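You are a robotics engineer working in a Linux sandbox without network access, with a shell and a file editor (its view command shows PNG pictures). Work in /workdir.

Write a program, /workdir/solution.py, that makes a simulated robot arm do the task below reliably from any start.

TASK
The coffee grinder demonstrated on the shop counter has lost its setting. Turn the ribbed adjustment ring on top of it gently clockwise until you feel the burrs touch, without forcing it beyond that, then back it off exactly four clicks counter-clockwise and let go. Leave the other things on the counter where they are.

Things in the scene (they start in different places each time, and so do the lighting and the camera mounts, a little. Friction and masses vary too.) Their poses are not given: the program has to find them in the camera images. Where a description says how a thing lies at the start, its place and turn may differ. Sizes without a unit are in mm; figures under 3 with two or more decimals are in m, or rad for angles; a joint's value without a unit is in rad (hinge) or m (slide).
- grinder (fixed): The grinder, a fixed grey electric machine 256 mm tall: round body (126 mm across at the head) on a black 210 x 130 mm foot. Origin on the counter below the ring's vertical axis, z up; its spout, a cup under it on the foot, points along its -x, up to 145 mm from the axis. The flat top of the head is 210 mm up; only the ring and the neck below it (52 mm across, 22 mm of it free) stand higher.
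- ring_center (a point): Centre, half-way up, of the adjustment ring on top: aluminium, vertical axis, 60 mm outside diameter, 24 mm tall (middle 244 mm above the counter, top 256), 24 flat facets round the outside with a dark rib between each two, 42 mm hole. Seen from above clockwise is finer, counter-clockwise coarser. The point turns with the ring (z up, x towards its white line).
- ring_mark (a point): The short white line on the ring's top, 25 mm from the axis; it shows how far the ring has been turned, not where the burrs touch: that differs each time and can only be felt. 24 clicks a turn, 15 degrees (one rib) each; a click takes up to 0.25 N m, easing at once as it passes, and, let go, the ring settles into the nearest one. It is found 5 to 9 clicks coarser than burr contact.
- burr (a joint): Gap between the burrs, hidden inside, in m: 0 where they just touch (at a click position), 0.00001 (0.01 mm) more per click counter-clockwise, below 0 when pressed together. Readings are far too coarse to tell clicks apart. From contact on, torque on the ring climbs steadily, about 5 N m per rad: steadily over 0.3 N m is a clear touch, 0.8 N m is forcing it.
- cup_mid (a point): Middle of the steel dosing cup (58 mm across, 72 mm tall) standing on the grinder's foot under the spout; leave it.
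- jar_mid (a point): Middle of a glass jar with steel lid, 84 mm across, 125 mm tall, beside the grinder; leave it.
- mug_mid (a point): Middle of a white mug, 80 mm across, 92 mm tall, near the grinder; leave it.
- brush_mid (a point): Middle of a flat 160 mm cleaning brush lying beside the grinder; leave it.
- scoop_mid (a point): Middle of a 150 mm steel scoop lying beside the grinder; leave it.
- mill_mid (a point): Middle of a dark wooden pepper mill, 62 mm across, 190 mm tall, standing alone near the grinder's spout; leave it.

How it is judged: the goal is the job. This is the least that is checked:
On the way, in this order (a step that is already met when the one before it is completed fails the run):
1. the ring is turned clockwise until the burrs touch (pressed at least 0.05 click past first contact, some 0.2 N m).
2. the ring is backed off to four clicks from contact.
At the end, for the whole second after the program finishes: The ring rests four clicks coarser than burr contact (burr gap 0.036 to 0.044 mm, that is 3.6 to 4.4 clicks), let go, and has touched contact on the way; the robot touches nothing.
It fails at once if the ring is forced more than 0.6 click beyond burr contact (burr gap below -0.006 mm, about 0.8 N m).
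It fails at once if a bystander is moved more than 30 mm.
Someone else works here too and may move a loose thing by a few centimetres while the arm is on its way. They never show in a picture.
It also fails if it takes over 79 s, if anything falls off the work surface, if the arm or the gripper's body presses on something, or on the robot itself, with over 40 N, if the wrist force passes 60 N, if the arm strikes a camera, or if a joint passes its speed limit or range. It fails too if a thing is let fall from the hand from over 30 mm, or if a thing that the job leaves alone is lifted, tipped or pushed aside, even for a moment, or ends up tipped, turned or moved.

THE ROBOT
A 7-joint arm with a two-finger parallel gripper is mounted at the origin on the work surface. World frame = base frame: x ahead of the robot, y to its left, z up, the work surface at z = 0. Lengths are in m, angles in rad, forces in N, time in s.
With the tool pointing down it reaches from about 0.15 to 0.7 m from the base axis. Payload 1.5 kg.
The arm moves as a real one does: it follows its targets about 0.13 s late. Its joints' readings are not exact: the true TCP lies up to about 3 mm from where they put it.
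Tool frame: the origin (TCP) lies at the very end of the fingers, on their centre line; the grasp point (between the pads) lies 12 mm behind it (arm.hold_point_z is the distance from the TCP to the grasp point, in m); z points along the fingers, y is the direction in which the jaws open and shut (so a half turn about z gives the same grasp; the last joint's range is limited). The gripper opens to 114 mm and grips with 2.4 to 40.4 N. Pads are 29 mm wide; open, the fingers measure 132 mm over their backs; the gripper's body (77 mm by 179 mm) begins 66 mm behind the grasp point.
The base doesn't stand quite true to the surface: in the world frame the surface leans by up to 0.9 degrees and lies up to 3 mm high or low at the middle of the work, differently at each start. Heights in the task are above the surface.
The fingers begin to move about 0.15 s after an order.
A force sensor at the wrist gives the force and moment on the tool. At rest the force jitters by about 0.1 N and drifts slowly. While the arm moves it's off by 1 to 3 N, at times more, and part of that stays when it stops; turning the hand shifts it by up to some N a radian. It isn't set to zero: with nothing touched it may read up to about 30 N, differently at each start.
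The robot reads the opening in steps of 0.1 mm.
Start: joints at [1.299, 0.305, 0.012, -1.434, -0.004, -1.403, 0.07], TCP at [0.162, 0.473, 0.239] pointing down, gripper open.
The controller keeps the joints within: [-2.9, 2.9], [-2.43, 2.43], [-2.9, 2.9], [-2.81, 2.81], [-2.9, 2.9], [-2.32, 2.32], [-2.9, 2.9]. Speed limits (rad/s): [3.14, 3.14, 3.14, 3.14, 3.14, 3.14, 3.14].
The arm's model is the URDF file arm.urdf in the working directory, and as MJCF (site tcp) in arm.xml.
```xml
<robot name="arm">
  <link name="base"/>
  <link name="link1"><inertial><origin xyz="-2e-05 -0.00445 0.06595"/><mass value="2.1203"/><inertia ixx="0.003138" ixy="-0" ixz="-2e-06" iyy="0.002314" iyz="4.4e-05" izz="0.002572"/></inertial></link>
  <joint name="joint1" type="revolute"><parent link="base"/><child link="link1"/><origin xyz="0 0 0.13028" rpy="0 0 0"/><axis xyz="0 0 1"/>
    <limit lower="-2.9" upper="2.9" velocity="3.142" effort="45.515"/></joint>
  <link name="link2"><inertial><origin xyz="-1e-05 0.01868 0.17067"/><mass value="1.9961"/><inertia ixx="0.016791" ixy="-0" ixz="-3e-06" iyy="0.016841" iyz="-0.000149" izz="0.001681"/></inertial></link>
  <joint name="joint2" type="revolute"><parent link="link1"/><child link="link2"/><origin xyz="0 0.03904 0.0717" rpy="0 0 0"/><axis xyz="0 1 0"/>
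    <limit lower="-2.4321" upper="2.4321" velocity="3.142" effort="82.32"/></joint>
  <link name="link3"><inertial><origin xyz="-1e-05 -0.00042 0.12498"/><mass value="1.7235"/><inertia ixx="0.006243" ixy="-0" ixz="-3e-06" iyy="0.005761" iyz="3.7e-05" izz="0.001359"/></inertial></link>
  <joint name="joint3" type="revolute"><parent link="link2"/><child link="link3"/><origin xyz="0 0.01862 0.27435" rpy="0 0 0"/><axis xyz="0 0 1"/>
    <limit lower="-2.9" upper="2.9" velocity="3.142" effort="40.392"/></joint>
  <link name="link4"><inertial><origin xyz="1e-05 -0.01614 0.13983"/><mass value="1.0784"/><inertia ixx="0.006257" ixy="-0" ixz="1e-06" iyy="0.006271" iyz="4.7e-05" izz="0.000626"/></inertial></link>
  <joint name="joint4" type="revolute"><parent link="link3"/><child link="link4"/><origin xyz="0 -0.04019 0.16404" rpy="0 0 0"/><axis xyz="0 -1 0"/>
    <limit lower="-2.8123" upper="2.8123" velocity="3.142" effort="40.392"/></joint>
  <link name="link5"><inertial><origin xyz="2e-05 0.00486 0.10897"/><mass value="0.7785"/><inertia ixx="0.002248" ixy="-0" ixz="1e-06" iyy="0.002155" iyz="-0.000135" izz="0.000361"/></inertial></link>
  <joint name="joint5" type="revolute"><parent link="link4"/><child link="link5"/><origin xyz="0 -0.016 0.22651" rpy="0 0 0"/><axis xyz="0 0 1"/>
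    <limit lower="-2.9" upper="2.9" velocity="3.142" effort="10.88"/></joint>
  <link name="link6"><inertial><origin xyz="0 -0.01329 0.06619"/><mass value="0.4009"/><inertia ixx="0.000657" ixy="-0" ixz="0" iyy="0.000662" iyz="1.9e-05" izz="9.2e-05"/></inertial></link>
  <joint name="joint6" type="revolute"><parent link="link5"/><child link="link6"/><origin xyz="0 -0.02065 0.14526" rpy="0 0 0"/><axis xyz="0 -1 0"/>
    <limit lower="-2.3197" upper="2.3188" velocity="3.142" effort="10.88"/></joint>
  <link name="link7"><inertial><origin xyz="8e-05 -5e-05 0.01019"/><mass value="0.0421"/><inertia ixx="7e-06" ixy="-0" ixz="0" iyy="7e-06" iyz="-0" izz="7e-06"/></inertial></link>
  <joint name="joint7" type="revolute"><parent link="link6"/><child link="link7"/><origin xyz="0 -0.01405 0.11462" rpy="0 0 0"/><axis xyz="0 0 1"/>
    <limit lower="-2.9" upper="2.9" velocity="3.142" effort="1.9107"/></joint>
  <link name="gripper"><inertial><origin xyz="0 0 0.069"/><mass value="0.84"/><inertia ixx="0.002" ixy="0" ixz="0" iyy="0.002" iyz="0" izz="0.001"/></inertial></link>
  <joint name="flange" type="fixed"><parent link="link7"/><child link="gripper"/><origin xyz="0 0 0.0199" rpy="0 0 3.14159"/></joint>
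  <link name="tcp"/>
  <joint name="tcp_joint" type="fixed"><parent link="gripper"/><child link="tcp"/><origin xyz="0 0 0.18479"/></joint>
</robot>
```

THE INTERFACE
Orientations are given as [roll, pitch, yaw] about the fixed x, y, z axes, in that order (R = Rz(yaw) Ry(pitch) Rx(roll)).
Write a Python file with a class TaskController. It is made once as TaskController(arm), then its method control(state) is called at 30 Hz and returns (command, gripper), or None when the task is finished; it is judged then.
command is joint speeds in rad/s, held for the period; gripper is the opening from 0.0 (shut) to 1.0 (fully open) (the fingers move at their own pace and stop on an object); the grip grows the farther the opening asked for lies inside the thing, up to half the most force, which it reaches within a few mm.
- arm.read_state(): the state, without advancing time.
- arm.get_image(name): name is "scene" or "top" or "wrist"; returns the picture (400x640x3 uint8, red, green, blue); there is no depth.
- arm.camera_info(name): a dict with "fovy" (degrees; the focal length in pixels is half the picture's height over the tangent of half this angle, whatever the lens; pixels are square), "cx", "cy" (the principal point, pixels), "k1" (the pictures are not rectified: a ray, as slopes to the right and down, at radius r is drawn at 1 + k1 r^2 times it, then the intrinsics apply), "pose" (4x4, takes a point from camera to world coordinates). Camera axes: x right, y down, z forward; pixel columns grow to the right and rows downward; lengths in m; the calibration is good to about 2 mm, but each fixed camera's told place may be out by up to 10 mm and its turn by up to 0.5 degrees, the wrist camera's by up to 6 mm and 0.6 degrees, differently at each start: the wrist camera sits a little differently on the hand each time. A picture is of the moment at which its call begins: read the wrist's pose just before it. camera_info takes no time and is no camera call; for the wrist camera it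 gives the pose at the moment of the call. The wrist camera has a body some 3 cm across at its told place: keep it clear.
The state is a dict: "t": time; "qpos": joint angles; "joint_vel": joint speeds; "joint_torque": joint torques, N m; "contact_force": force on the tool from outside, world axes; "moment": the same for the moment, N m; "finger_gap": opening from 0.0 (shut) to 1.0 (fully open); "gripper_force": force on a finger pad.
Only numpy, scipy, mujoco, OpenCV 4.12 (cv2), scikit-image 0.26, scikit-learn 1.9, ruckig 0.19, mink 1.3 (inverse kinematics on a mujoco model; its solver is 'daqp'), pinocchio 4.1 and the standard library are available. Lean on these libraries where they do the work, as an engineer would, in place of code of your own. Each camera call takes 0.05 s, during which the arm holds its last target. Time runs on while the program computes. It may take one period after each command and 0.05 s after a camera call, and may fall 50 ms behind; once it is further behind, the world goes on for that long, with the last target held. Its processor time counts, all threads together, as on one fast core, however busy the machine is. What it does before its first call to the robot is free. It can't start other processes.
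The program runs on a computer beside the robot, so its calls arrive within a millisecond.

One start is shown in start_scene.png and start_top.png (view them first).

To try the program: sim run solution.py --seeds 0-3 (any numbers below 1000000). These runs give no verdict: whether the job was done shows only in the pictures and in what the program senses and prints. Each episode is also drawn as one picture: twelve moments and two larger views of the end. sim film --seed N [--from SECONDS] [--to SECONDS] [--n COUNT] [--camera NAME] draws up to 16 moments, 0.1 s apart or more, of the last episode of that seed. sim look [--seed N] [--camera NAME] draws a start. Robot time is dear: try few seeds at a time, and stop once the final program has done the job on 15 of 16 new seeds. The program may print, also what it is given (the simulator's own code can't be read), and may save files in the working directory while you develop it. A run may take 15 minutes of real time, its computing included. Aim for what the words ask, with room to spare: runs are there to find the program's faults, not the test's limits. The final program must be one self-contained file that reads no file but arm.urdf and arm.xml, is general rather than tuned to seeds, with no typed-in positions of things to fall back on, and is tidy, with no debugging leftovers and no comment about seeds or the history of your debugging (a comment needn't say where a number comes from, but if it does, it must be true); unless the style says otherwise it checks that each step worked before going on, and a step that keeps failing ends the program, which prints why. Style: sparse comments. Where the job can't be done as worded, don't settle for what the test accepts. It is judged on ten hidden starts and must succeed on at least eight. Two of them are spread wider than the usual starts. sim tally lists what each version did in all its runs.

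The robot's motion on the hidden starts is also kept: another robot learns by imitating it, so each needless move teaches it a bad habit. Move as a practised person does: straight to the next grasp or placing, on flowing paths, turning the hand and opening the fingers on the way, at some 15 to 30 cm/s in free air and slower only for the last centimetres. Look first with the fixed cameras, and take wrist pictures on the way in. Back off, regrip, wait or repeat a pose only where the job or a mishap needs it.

View /workdir/start_scene.png

View /workdir/start_top.png

```bash
cd /workdir; ls -la; cat arm.xml; sim --help; sim run --help; sim look --help; nproc
```

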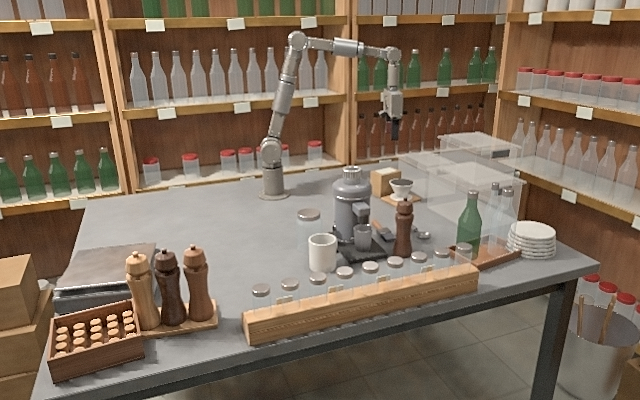

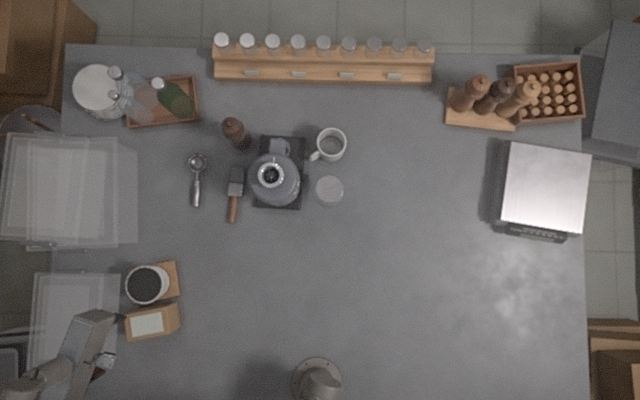

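```text
total 760
drwxr-xr-x  3 agent agent   4096 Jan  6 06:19 .
drwxr-xr-x 23 root  root    4096 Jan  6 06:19 ..
-rw-r--r--  1 agent agent   3461 Jan  1  1970 arm.urdf
-rw-r--r--  1 agent agent   2403 Jan  1  1970 arm.xml
drwxr-xr-x  2 agent agent   4096 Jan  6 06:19 pics
-rw-r--r--  1 agent agent 407197 Jan  1  1970 start_scene.png
-rw-r--r--  1 agent agent 346363 Jan  1  1970 start_top.png
<mujoco model="arm">
  <compiler angle="radian" eulerseq="XYZ"/>
  <worldbody>
    <body name="link1" pos="0 0 0.13028" euler="0 0 0">
      <joint name="joint1" axis="0 0 1" range="-2.9 2.9" armature="0.22"/>
      <inertial pos="-2e-05 -0.00445 0.06595" mass="2.1203" fullinertia="0.003138 0.002314 0.002572 -0 -2e-06 4.4e-05"/>
      <body name="link2" pos="0 0.03904 0.0717" euler="0 0 0">
        <joint name="joint2" axis="0 1 0" range="-2.4321 2.4321" armature="0.391"/>
        <inertial pos="-1e-05 0.01868 0.17067" mass="1.9961" fullinertia="0.016791 0.016841 0.001681 -0 -3e-06 -0.000149"/>
        <body name="link3" pos="0 0.01862 0.27435" euler="0 0 0">
          <joint name="joint3" axis="0 0 1" range="-2.9 2.9" armature="0.102"/>
          <inertial pos="-1e-05 -0.00042 0.12498" mass="1.7235" fullinertia="0.006243 0.005761 0.001359 -0 -3e-06 3.7e-05"/>
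          <body name="link4" pos="0 -0.04019 0.16404" euler="0 0 0">
            <joint name="joint4" axis="0 -1 0" range="-2.8123 2.8123" armature="0.101"/>
            <inertial pos="1e-05 -0.01614 0.13983" mass="1.0784" fullinertia="0.006257 0.006271 0.000626 -0 1e-06 4.7e-05"/>
            <body name="link5" pos="0 -0.016 0.22651" euler="0 0 0">
              <joint name="joint5" axis="0 0 1" range="-2.9 2.9" armature="0.0219"/>
              <inertial pos="2e-05 0.00486 0.10897" mass="0.7785" fullinertia="0.002248 0.002155 0.000361 -0 1e-06 -0.000135"/>
              <body name="link6" pos="0 -0.02065 0.14526" euler="0 0 0">
                <joint name="joint6" axis="0 -1 0" range="-2.3197 2.3188" armature="0.0215"/>
                <inertial pos="0 -0.01329 0.06619" mass="0.4009" fullinertia="0.000657 0.000662 9.2e-05 -0 0 1.9e-05"/>
                <body name="link7" pos="0 -0.01405 0.11462" euler="0 0 0">
                  <joint name="joint7" axis="0 0 1" range="-2.9 2.9" armature="0.00223"/>
                  <inertial pos="8e-05 -5e-05 0.01019" mass="0.0421" fullinertia="7e-06 7e-06 7e-06 -0 0 -0"/>
                  <body name="gripper" pos="0 0 0.0199" euler="0 0 3.14159">
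                    <inertial pos="0 0 0.069" mass="0.84" diaginertia="0.002 0.002 0.001"/>
                    <site name="tcp" pos="0 0 0.18479"/>
                  </body>
                </body>
              </body>
            </body>
          </body>
        </body>
      </body>
    </body>
  </worldbody>
</mujoco>usage: sim [-h] {run,look,film,tally} ...

positional arguments:
  {run,look,film,tally}

options:
  -h, --help            show this help message and exit
usage: sim run [-h] [--seeds SEEDS] [--film] program

positional arguments:
  program

options:
  -h, --help     show this help message and exit
  --seeds SEEDS
  --film
usage: sim look [-h] [--seed SEED] [--camera CAMERA]

options:
  -h, --help       show this help message and exit
  --seed SEED
  --camera CAMERA
4
```

```bash
cd /workdir; for s in 1 2 3; do sim look --seed $s --camera top; done; sim look --seed 1 --camera wrist; sim look --seed 1; ls pics; sim film --help; sim tally
```

```text
picture: /workdir/pics/look_1.png
picture: /workdir/pics/look_2.png
picture: /workdir/pics/look_3.png
picture: /workdir/pics/look_4.png
picture: /workdir/pics/look_5.png
look_1.png
look_2.png
look_3.png
look_4.png
look_5.png
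usage: sim film [-h] [--seed SEED] [--from START] [--to STOP] [--n N]
                [--camera CAMERA]

options:
  -h, --help       show this help message and exit
  --seed SEED
  --from START
  --to STOP
  --n N
  --camera CAMERA
no runs yet
```

View /workdir/pics/look_1.png

View /workdir/pics/look_2.png

View /workdir/pics/look_3.png

View /workdir/pics/look_4.png

View /workdir/pics/look_5.png

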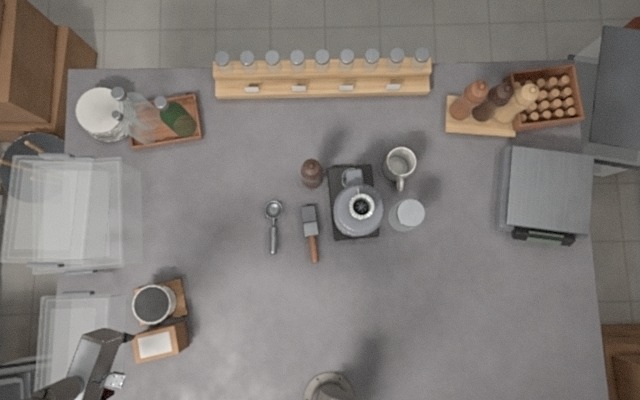

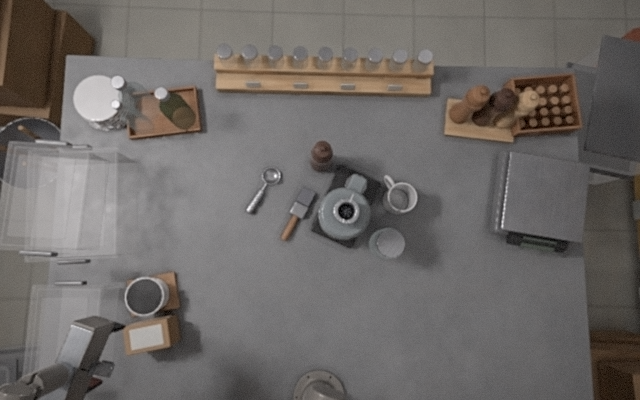

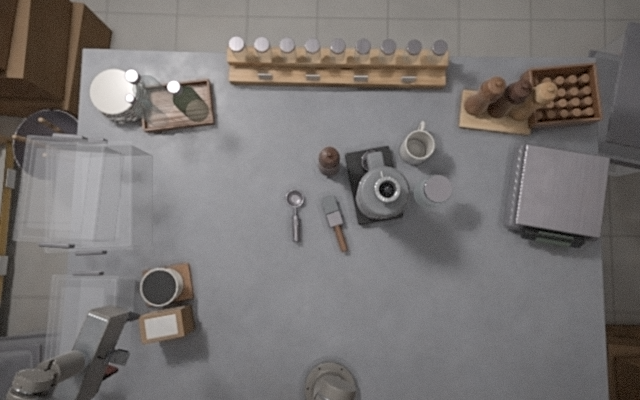

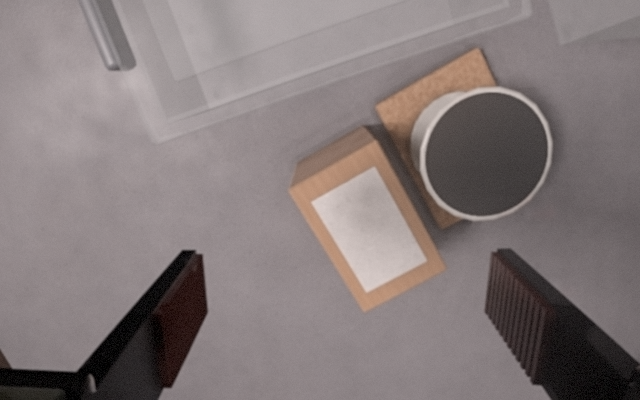

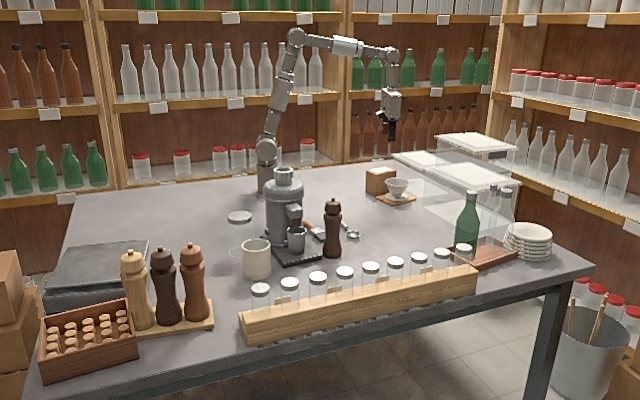

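```bash
cd /workdir; mkdir -p dev data; cat > dev/grab.py <<'E'
import numpy as np, pickle, time, os
class TaskController:
    def __init__(s, arm):
        s.arm=arm
    def control(s, st):
        d={'st':st}
        for n in ('top','scene','wrist'):
            d[n]=(s.arm.camera_info(n), s.arm.get_image(n))
        pickle.dump(d,open('/workdir/data/grab_%d.pkl'%time.time_ns(),'wb'))
        np.set_printoptions(precision=4,suppress=True)
        print(st); print({n:d[n][0] for n in ('top','scene','wrist')}); print([a for a in dir(s.arm) if a[0]!='_'], s.arm.hold_point_z)
        return None
E
sim run dev/grab.py --seeds 0-0; ls data
```

```text
seed 0: ran (1.45 s)
  peaks (forces smoothed over 0.04 s; joint_speed as a share of its limit): {'wrist_N': 0.06, 'joint_speed': 0.0}
  printed:
    {'t': 0.0, 'qpos': array([ 1.3008,  0.3049,  0.0146, -1.4388,  0.0012, -1.3999,  0.0685]), 'joint_vel': array([-0.0036, -0.0018, -0.0025,  0.0004,  0.0031,  0.0077,  0.0005]), 'joint_torque': array([ -0.0438, -20.0555,  -0.58  ,   8.2845,  -0.4268,  -0.0268,
             0.0112]), 'contact_force': array([  4.6343,   8.7792, -14.6969]), 'moment': array([ 0.2143, -0.2806, -0.1024]), 'gripper_force': 0.0, 'finger_gap': 1.0}
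    {'top': {'fovy': 46.871573529204625, 'cx': 321.3499570731284, 'cy': 197.70589612403174, 'k1': 0.04176630265677056, 'pose': array([[-0.0102, -0.9929,  0.1183,  0.3945],
           [-0.9999,  0.0109,  0.0054, -0.0037],
           [-0.0067, -0.1182, -0.993 ,  1.3008],
           [ 0.    ,  0.    ,  0.    ,  1.    ]])}, 'scene': {'fovy': 47.05555526311503, 'cx': 318.92480451661316, 'cy': 198.01868518102614, 'k1': -0.012069206508216277, 'pose': array([[ 0.3518,  0.3559, -0.8658,  1.761 ],
           [ 0.936 , -0.1195,  0.3311, -0.4571],
           [ 0.0144, -0.9269, -0.3751,  0.7091],
           [ 0.    ,  0.    ,  0.    ,  1.    ]])}, 'wrist': {'fovy': 48.34022248790786, 'cx': 324.9633586671678, 'cy': 201.49382733204237, 'k1': -0.08432153978453748, 'pose': array([[ 0.9478, -0.3051, -0.0925,  0.1727],
           [-0.3188, -0.9117, -0.2591,  0.5515],
           [-0.0053,  0.2751, -0.9614,  0.4004],
           [ 0.    ,  0.    ,  0.    ,  1.    ]])}}
    ['Unreachable', 'camera_info', 'get_image', 'hold_point_z', 'read_state'] 0.0115
1 run
grab_1799216447707667293.pkl
```

```bash
cd /workdir; sed -i '/print/d' dev/grab.py; sim run dev/grab.py --seeds 1-5 | tail -3; cat > dev/z.py <<'E'
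import pickle,glob,cv2,numpy as np
fs=sorted(glob.glob('data/grab_*'))
T=[];W=[]
for f in fs:
    d=pickle.load(open(f,'rb'))
    T.append(d['top'][1][100:280,220:440]); W.append(d['wrist'][1][200:])
cv2.imwrite('data/a.png',cv2.resize(np.vstack([np.hstack(T[:3]),np.hstack(T[3:6])])[...,::-1],None,fx=2.5,fy=2.5,interpolation=cv2.INTER_CUBIC))
cv2.imwrite('data/b.png',np.vstack([np.hstack(W[i:i+2]) for i in (0,2,4)])[...,::-1])
E
python3 dev/z.py
```

View /workdir/data/a.png

View /workdir/data/b.png

```text
seed 5: ran (1.45 s)
  peaks (forces smoothed over 0.04 s; joint_speed as a share of its limit): {'wrist_N': 0.05, 'joint_speed': 0.0}
5 run
```

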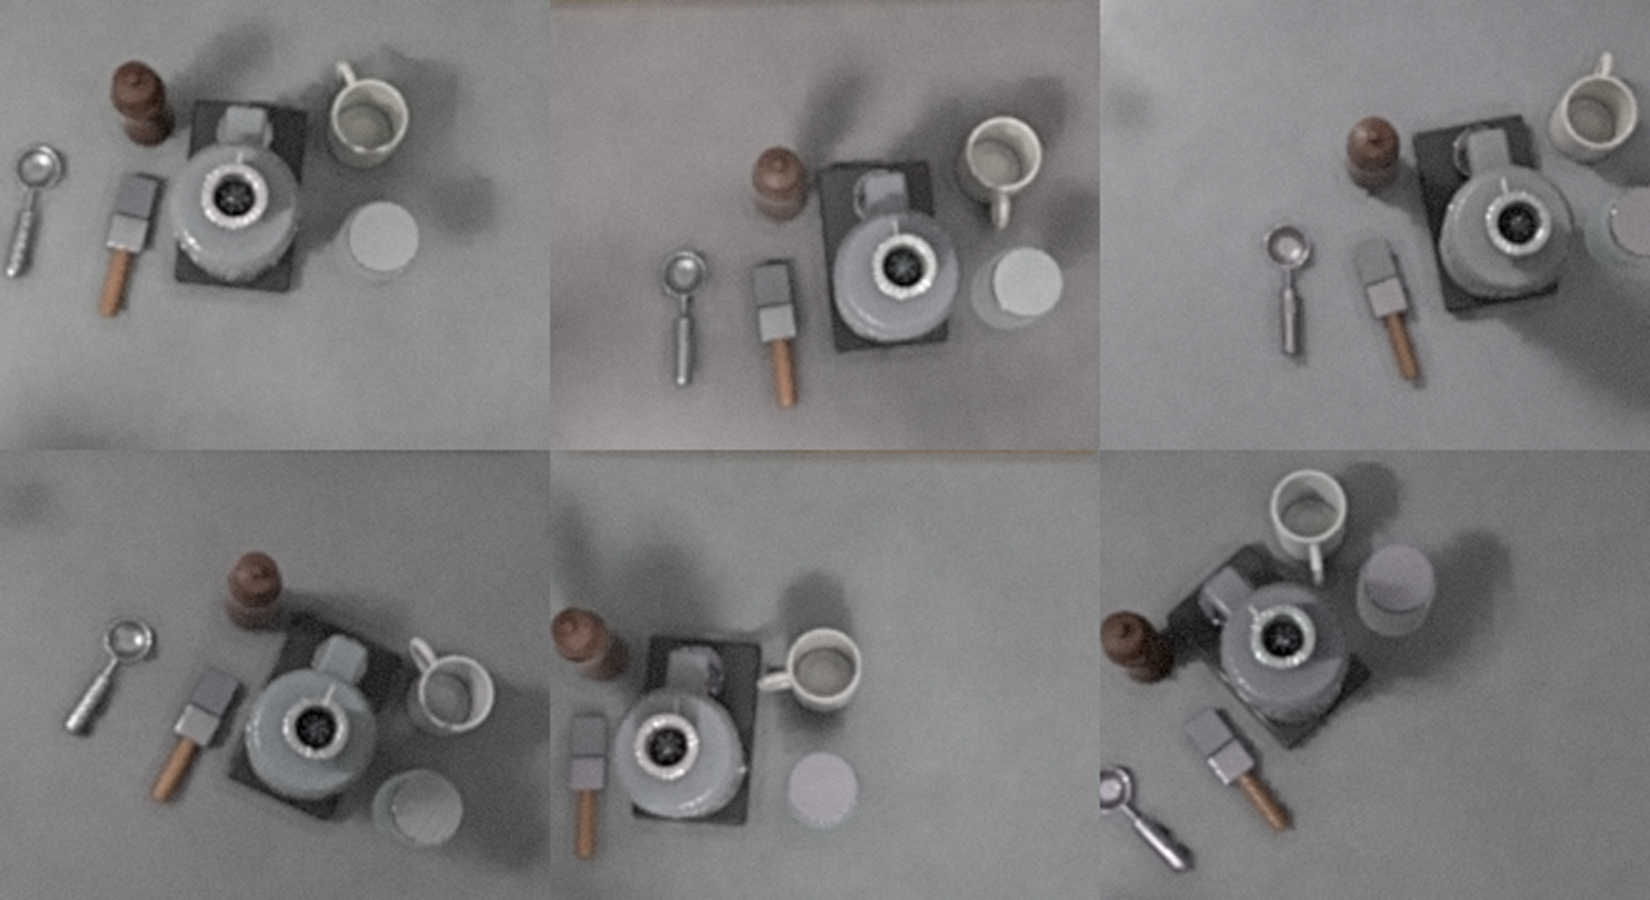

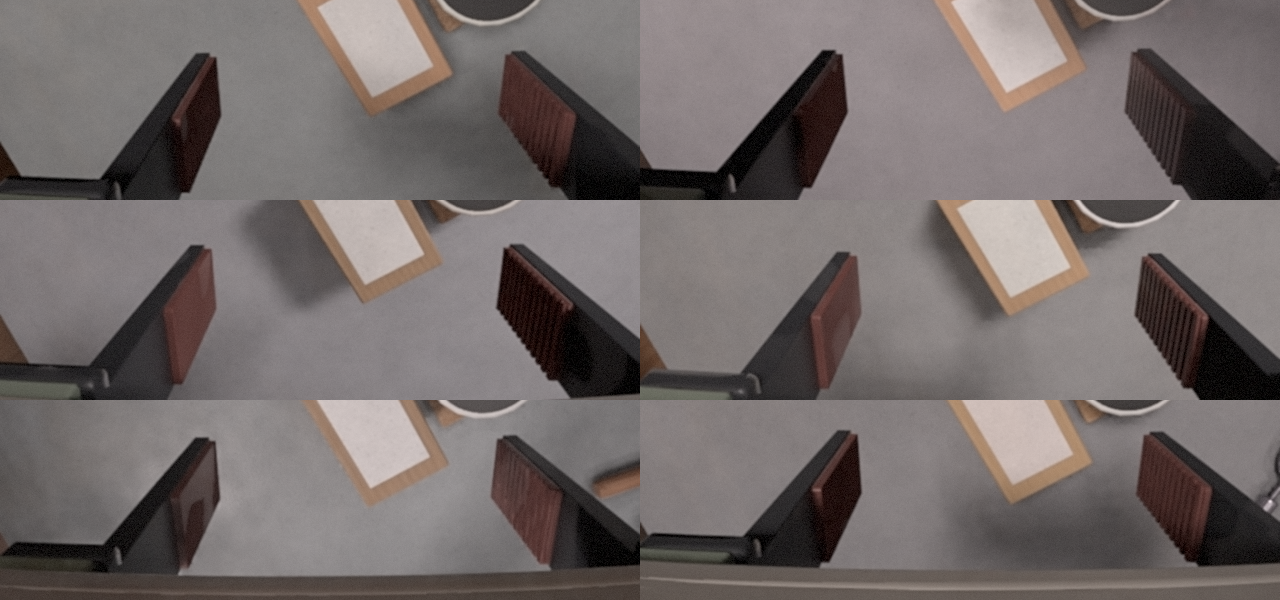

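```bash
cd /workdir; cat > dev/common.py <<'E'
import pickle,glob,cv2,numpy as np,mujoco
np.set_printoptions(precision=4,suppress=True,linewidth=160)
M=mujoco.MjModel.from_xml_path('/workdir/arm.xml');D=mujoco.MjData(M)
def fk(q):
    D.qpos[:]=q;mujoco.mj_kinematics(M,D);T=np.eye(4);T[:3,:3]=D.site_xmat[0].reshape(3,3);T[:3,3]=D.site_xpos[0];return T
def proj(c,P,pose=None):
    T=c['pose'] if pose is None else pose
    p=(np.asarray(P)-T[:3,3])@T[:3,:3];s=p[...,:2]/p[...,2:];f=200/np.tan(np.radians(c['fovy'])/2)
    return s*(1+c['k1']*(s**2).sum(-1,keepdims=True))*f+[c['cx'],c['cy']]
E
cat > dev/z.py <<'E'
from common import *
W=[]
for f in sorted(glob.glob('data/grab_*')):
    d=pickle.load(open(f,'rb'));c,im=d['wrist'];T=fk(d['st']['qpos']);X=np.linalg.inv(T)@c['pose']
    print(X[:3,3],X[:3,2],X[:3,0],c['fovy'],c['k1'],d['st']['qpos'],d['st']['moment'])
    im=cv2.resize(im,None,fx=4,fy=4,interpolation=cv2.INTER_CUBIC)
    for y in(-.057,.057,-.066,.066):
      for x in(-.0145,.0145):
        for z in (0,-.023):
          u=(proj(c,[x,y,z],X)+.5)*4;cv2.circle(im,tuple(u.astype(int)),4,(0,255,0),-1)
    W.append(np.hstack([im[920:1600,560:960],im[920:1600,1900:2300]]))
print(T)
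cv2.imwrite('data/b.png',np.vstack([np.hstack(W[i:i+2]) for i in (0,2,4)])[...,::-1])
E
python3 dev/z.py
```

View /workdir/data/b.png

```text
[ 0.0783 -0.0119 -0.1641] [-0.2729  0.0002  0.9621] [ 0.0003  1.     -0.0001] 48.34022248790786 -0.08432153978453748 [ 1.3008  0.3049  0.0146 -1.4388  0.0012 -1.3999  0.0685] [ 0.2143 -0.2806 -0.1024]
[ 0.0783 -0.012  -0.164 ] [-0.2729 -0.0001  0.962 ] [0.0003 1.     0.0002] 48.34022248790786 -0.08432153978453748 [ 1.301   0.3093  0.0145 -1.4387  0.0006 -1.4027  0.0683] [-0.0918  0.0195 -0.0951]
[ 0.0783 -0.0119 -0.1641] [-0.2729  0.0001  0.9621] [ 0.0002  1.     -0.    ] 48.34022248790786 -0.08432153978453748 [ 1.2967  0.3049  0.0145 -1.4388  0.0011 -1.4029  0.0681] [ 0.0015 -0.0597 -0.0355]
[ 0.0783 -0.0119 -0.1641] [-0.2729  0.0002  0.962 ] [ 0.0003  1.     -0.0002] 48.34022248790786 -0.08432153978453748 [ 1.298   0.3096  0.0146 -1.4339  0.0012 -1.401   0.0673] [ 0.106   0.1802 -0.0495]
[ 0.0783 -0.012  -0.1641] [-0.2728  0.0001  0.9621] [ 0.0004  1.     -0.    ] 48.34022248790786 -0.08432153978453748 [ 1.3008  0.3049  0.0145 -1.4339 -0.0005 -1.4011  0.0686] [ 0.0168  0.3211 -0.1042]
[ 0.0783 -0.012  -0.1641] [-0.2728  0.0002  0.9621] [ 0.0003  1.     -0.0001] 48.34022248790786 -0.08432153978453748 [ 1.3006  0.3049  0.0145 -1.4388  0.0012 -1.3999  0.0686] [-0.6079 -0.1972  0.4331]
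[[ 0.3195  0.9476 -0.0059  0.1582]
 [ 0.9476 -0.3195 -0.0005  0.4733]
 [-0.0024 -0.0054 -1.      0.2365]
 [ 0.      0.      0.      1.    ]]
```

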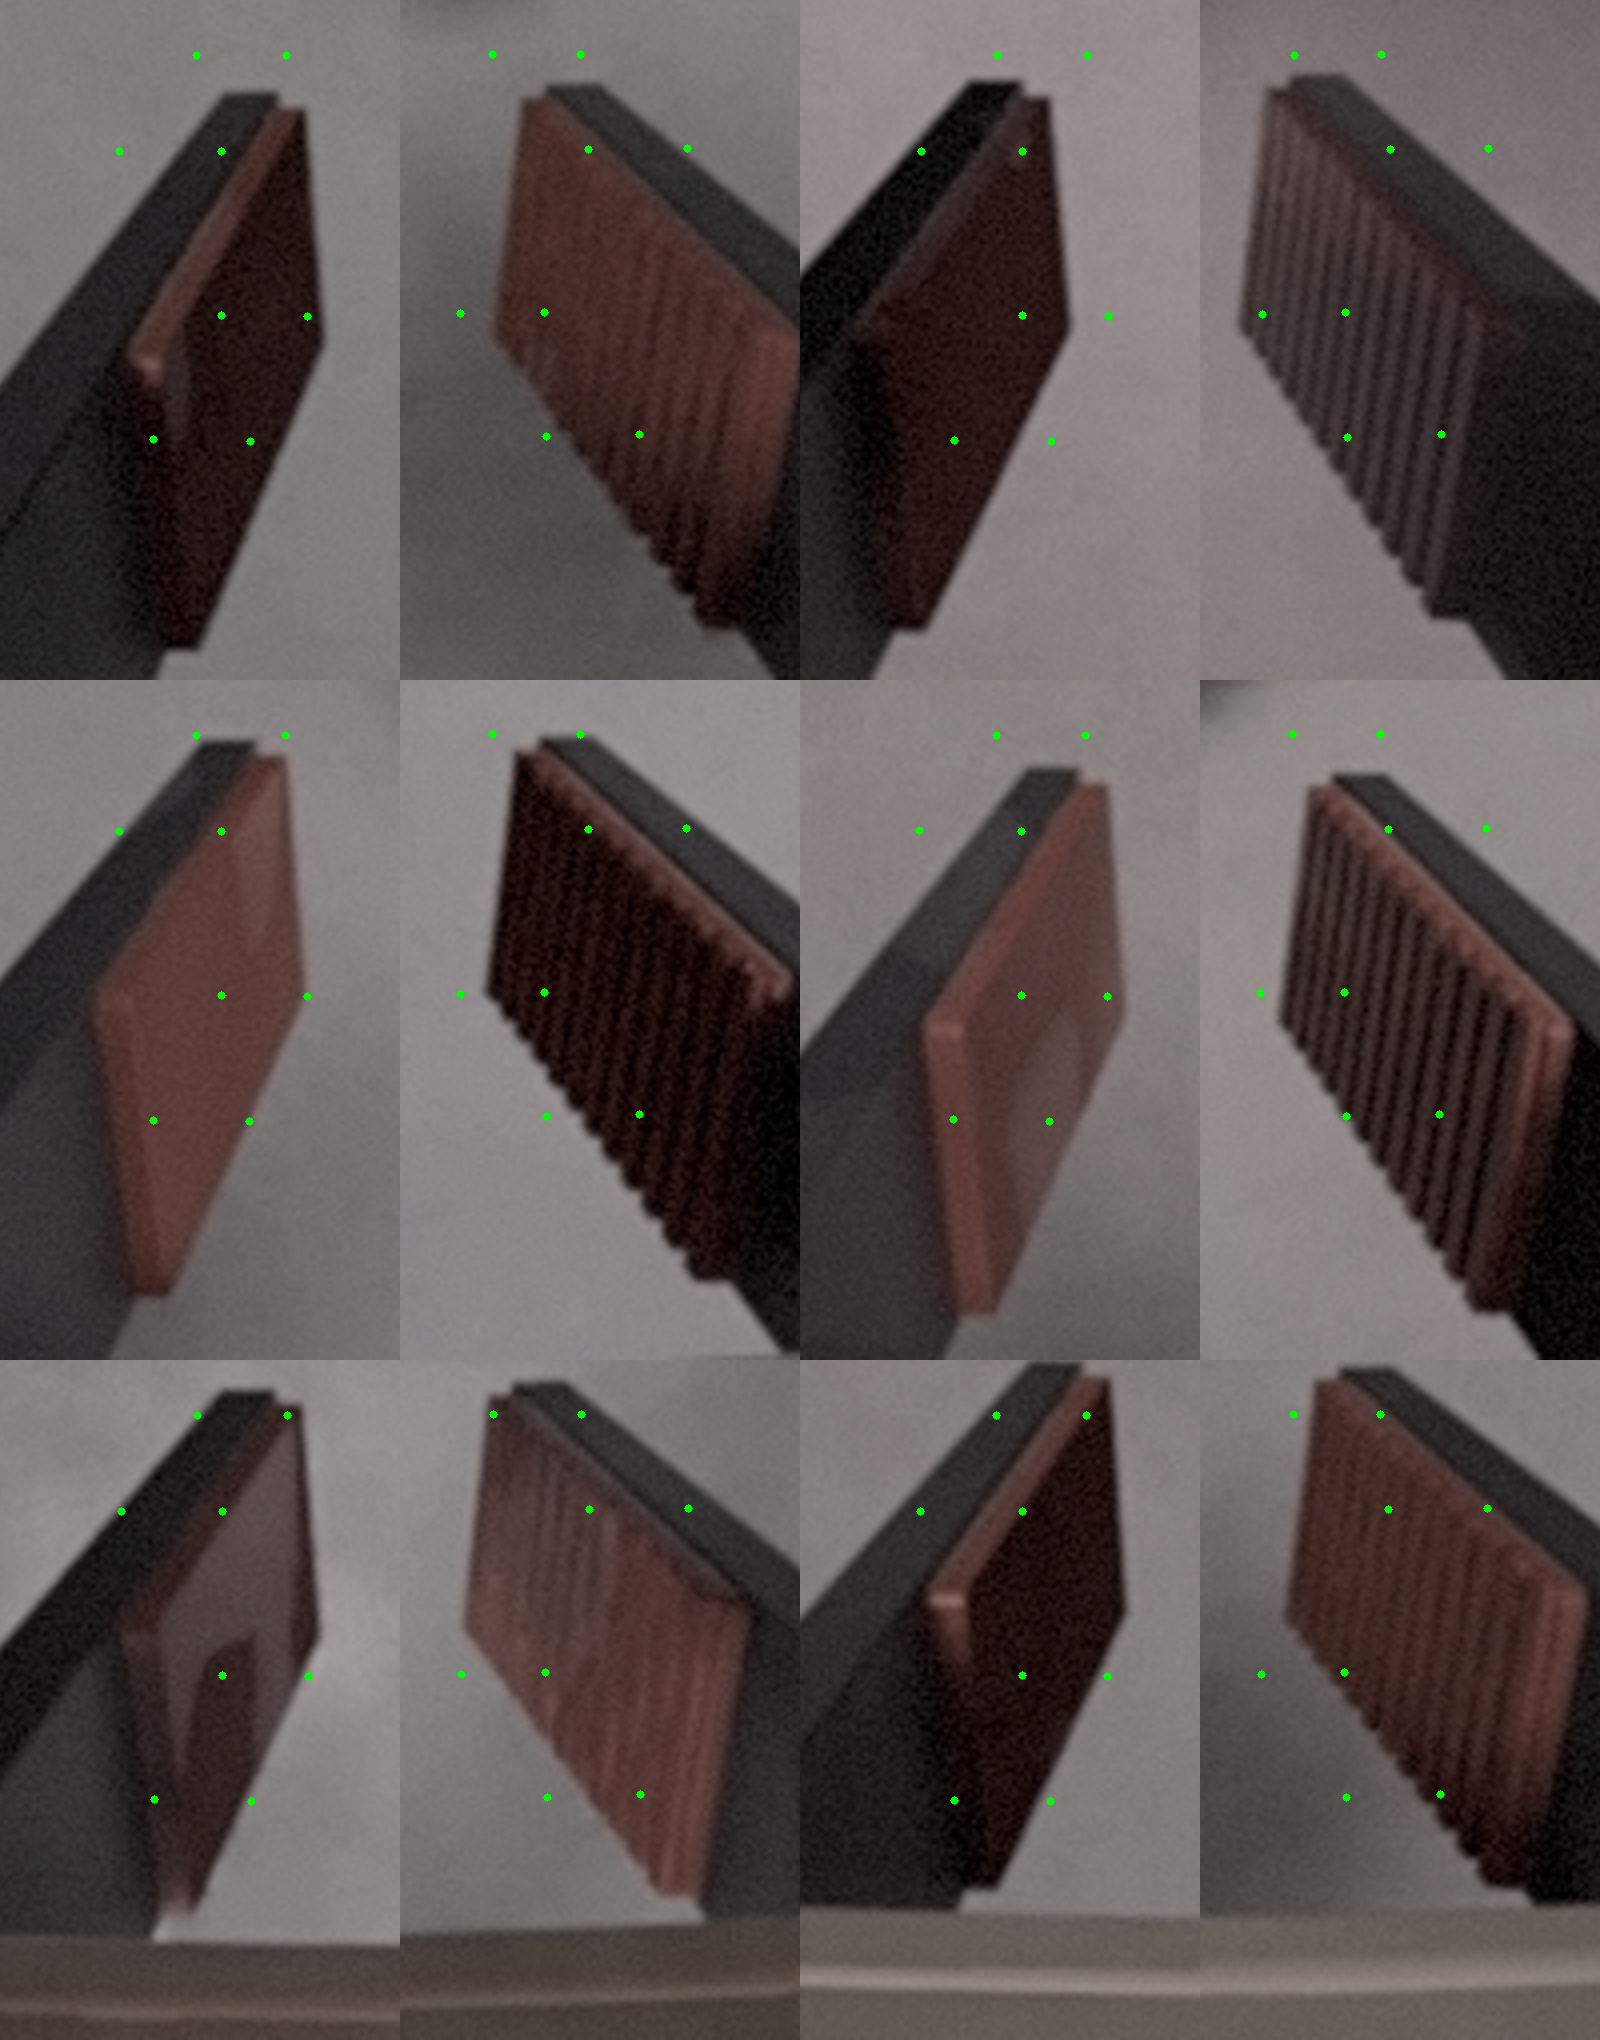

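```bash
cd /workdir; cat > dev/appr.py <<'E'
import cv2, mink, mujoco, numpy as np, ruckig, pickle, time
from scipy.spatial.transform import Rotation
DT=1/30
def project(cam, pts):
    p=(pts-cam['pose'][:3,3])@cam['pose'][:3,:3]; s=p[...,:2]/p[...,2:]
    f=200/np.tan(np.radians(cam['fovy'])/2)
    return s*(1+cam['k1']*(s**2).sum(-1,keepdims=True))*f+[cam['cx'],cam['cy']]
def sample(g,cam,pts):
    uv=project(cam,pts).astype(np.float32)
    return cv2.remap(g,uv[...,0],uv[...,1],cv2.INTER_LINEAR,borderMode=cv2.BORDER_REPLICATE)
def find(g,cam):
    step=.002
    x,y=np.meshgrid(np.arange(.1,.8,step),np.arange(-.5,.5,step),indexing='ij')
    pts=np.dstack([x,y,np.full_like(x,.256)])
    plan=sample(g,cam,pts)
    r=np.hypot(*np.mgrid[-20:21,-20:21])*step
    t=np.where(r<.021,0,np.where(r<.03,1,.55)).astype(np.float32)
    sc=cv2.matchTemplate(plan,cv2.GaussianBlur(t,(0,0),1),cv2.TM_CCOEFF_NORMED)
    _,best,_,(j,i)=cv2.minMaxLoc(sc)
    cv2.circle(sc,(j,i),15,0,-1)
    return pts[i+20,j+20],best,sc.max()
class Stroke:
    def __init__(s,t0,delta,length,v,a):
        inp=ruckig.InputParameter(1);inp.target_position=[1.]
        inp.max_velocity=[v/length];inp.max_acceleration=[a/length];inp.max_jerk=[4*a/length]
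        s.tr=ruckig.Trajectory(1);ruckig.Ruckig(1).calculate(inp,s.tr)
        s.t0=t0;s.delta=np.array(delta);s.T=s.tr.duration
    def at(s,t): return s.delta*s.tr.at_time(min(max(t-s.t0,0),s.T))[0][0]
class TaskController:
    def __init__(s,arm):
        s.arm=arm; s.m=mujoco.MjModel.from_xml_path('arm.xml'); s.cfg=mink.Configuration(s.m)
        s.task=mink.FrameTask('tcp','site',1.,.3); s.post=mink.PostureTask(s.m,1e-3)
        s.gen=s.run(); s.log=[]; s.pics=[]
    def control(s,st):
        s.st=st; c=next(s.gen,None)
        if c is None: pickle.dump((s.log,s.pics),open('/workdir/data/appr_%d.pkl'%time.time_ns(),'wb'))
        else: s.log.append((st,s.cfg.q.copy(),c[0]))
        return c
    def step(s,p):
        R=Rotation.from_euler('xyz',[np.pi,0,p[3]]).as_matrix()
        s.task.set_target(mink.SE3.from_rotation_and_translation(mink.SO3.from_matrix(R),p[:3]))
        v=mink.solve_ik(s.cfg,[s.task,s.post],DT,'daqp',1e-8)
        s.cfg.integrate_inplace(v,DT); return v,1.
    def pic(s,n):
        st=s.arm.read_state();c=s.arm.camera_info(n);im=s.arm.get_image(n);s.pics.append((n,st,c,im));return c,cv2.cvtColor(im,cv2.COLOR_RGB2GRAY).astype(np.float32)
    def run(s):
        s.cfg.update(s.st['qpos']); s.post.set_target_from_configuration(s.cfg)
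        T=s.cfg.get_transform_frame_to_world('tcp','site').as_matrix()
        p0=np.r_[T[:3,3],np.arctan2(T[1,0],T[0,0])]
        s.pic('wrist');c,g=s.pic('top'); ring,b,b2=find(g,c); print(ring,b,b2)
        d=ring[:2]-p0[:2]
        a=Stroke(0,[*d,0,0],np.linalg.norm(d),.27,.45); up=Stroke(0,[0,0,.32-p0[2],0],.08,.12,.3)
        dn=Stroke(a.T-.4,[0,0,-.05,0],.05,.08,.3)
        t=0;shots=[a.T-.6,a.T-.3,a.T+.1]
        while t<dn.t0+dn.T+.7:
            t+=DT
            if shots and t>shots[0]: shots.pop(0); s.pic('wrist')
            yield s.step(p0+a.at(t)+up.at(t)+dn.at(t))
        s.pic('wrist')
E
cat > dev/z.py <<'E'
from common import *
from appr import find
for f in sorted(glob.glob('data/grab_*')):
    d=pickle.load(open(f,'rb'));c,im=d['top'];print(find(cv2.cvtColor(im,cv2.COLOR_RGB2GRAY).astype(np.float32),c))
E
python3 dev/z.py && sim run dev/appr.py --seeds 0-2
```

```text
(array([0.564, 0.022, 0.256]), 0.866775393486023, np.float32(0.5219412))
(array([ 0.49 , -0.068,  0.256]), 0.8835557103157043, np.float32(0.56697476))
(array([ 0.52 , -0.126,  0.256]), 0.8737505674362183, np.float32(0.49762145))
(array([ 0.492, -0.05 ,  0.256]), 0.8756548762321472, np.float32(0.51161414))
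(array([0.466, 0.15 , 0.256]), 0.8699784278869629, np.float32(0.5556017))
(array([0.56 , 0.072, 0.256]), 0.8491084575653076, np.float32(0.5561879))
seed 0: ran (6.17 s)
  peaks (forces smoothed over 0.04 s; joint_speed as a share of its limit): {'wrist_N': 1.8, 'joint_speed': 0.21}
  printed:
    [0.564 0.022 0.256] 0.8664873242378235 0.5224419
seed 1: ran (6.27 s)
  peaks (forces smoothed over 0.04 s; joint_speed as a share of its limit): {'wrist_N': 1.93, 'joint_speed': 0.25}
  printed:
    [ 0.49  -0.068  0.256] 0.8832224011421204 0.5696615
seed 2: ran (6.2 s)
  peaks (forces smoothed over 0.04 s; joint_speed as a share of its limit): {'wrist_N': 1.88, 'joint_speed': 0.24}
  printed:
    [ 0.492 -0.05   0.256] 0.8746402263641357 0.5113432
seed 0 drawn, picture: /workdir/pics/film_9_0.png
seed 1 drawn, picture: /workdir/pics/film_9_1.png
seed 2 drawn, picture: /workdir/pics/film_9_2.png
3 run
```

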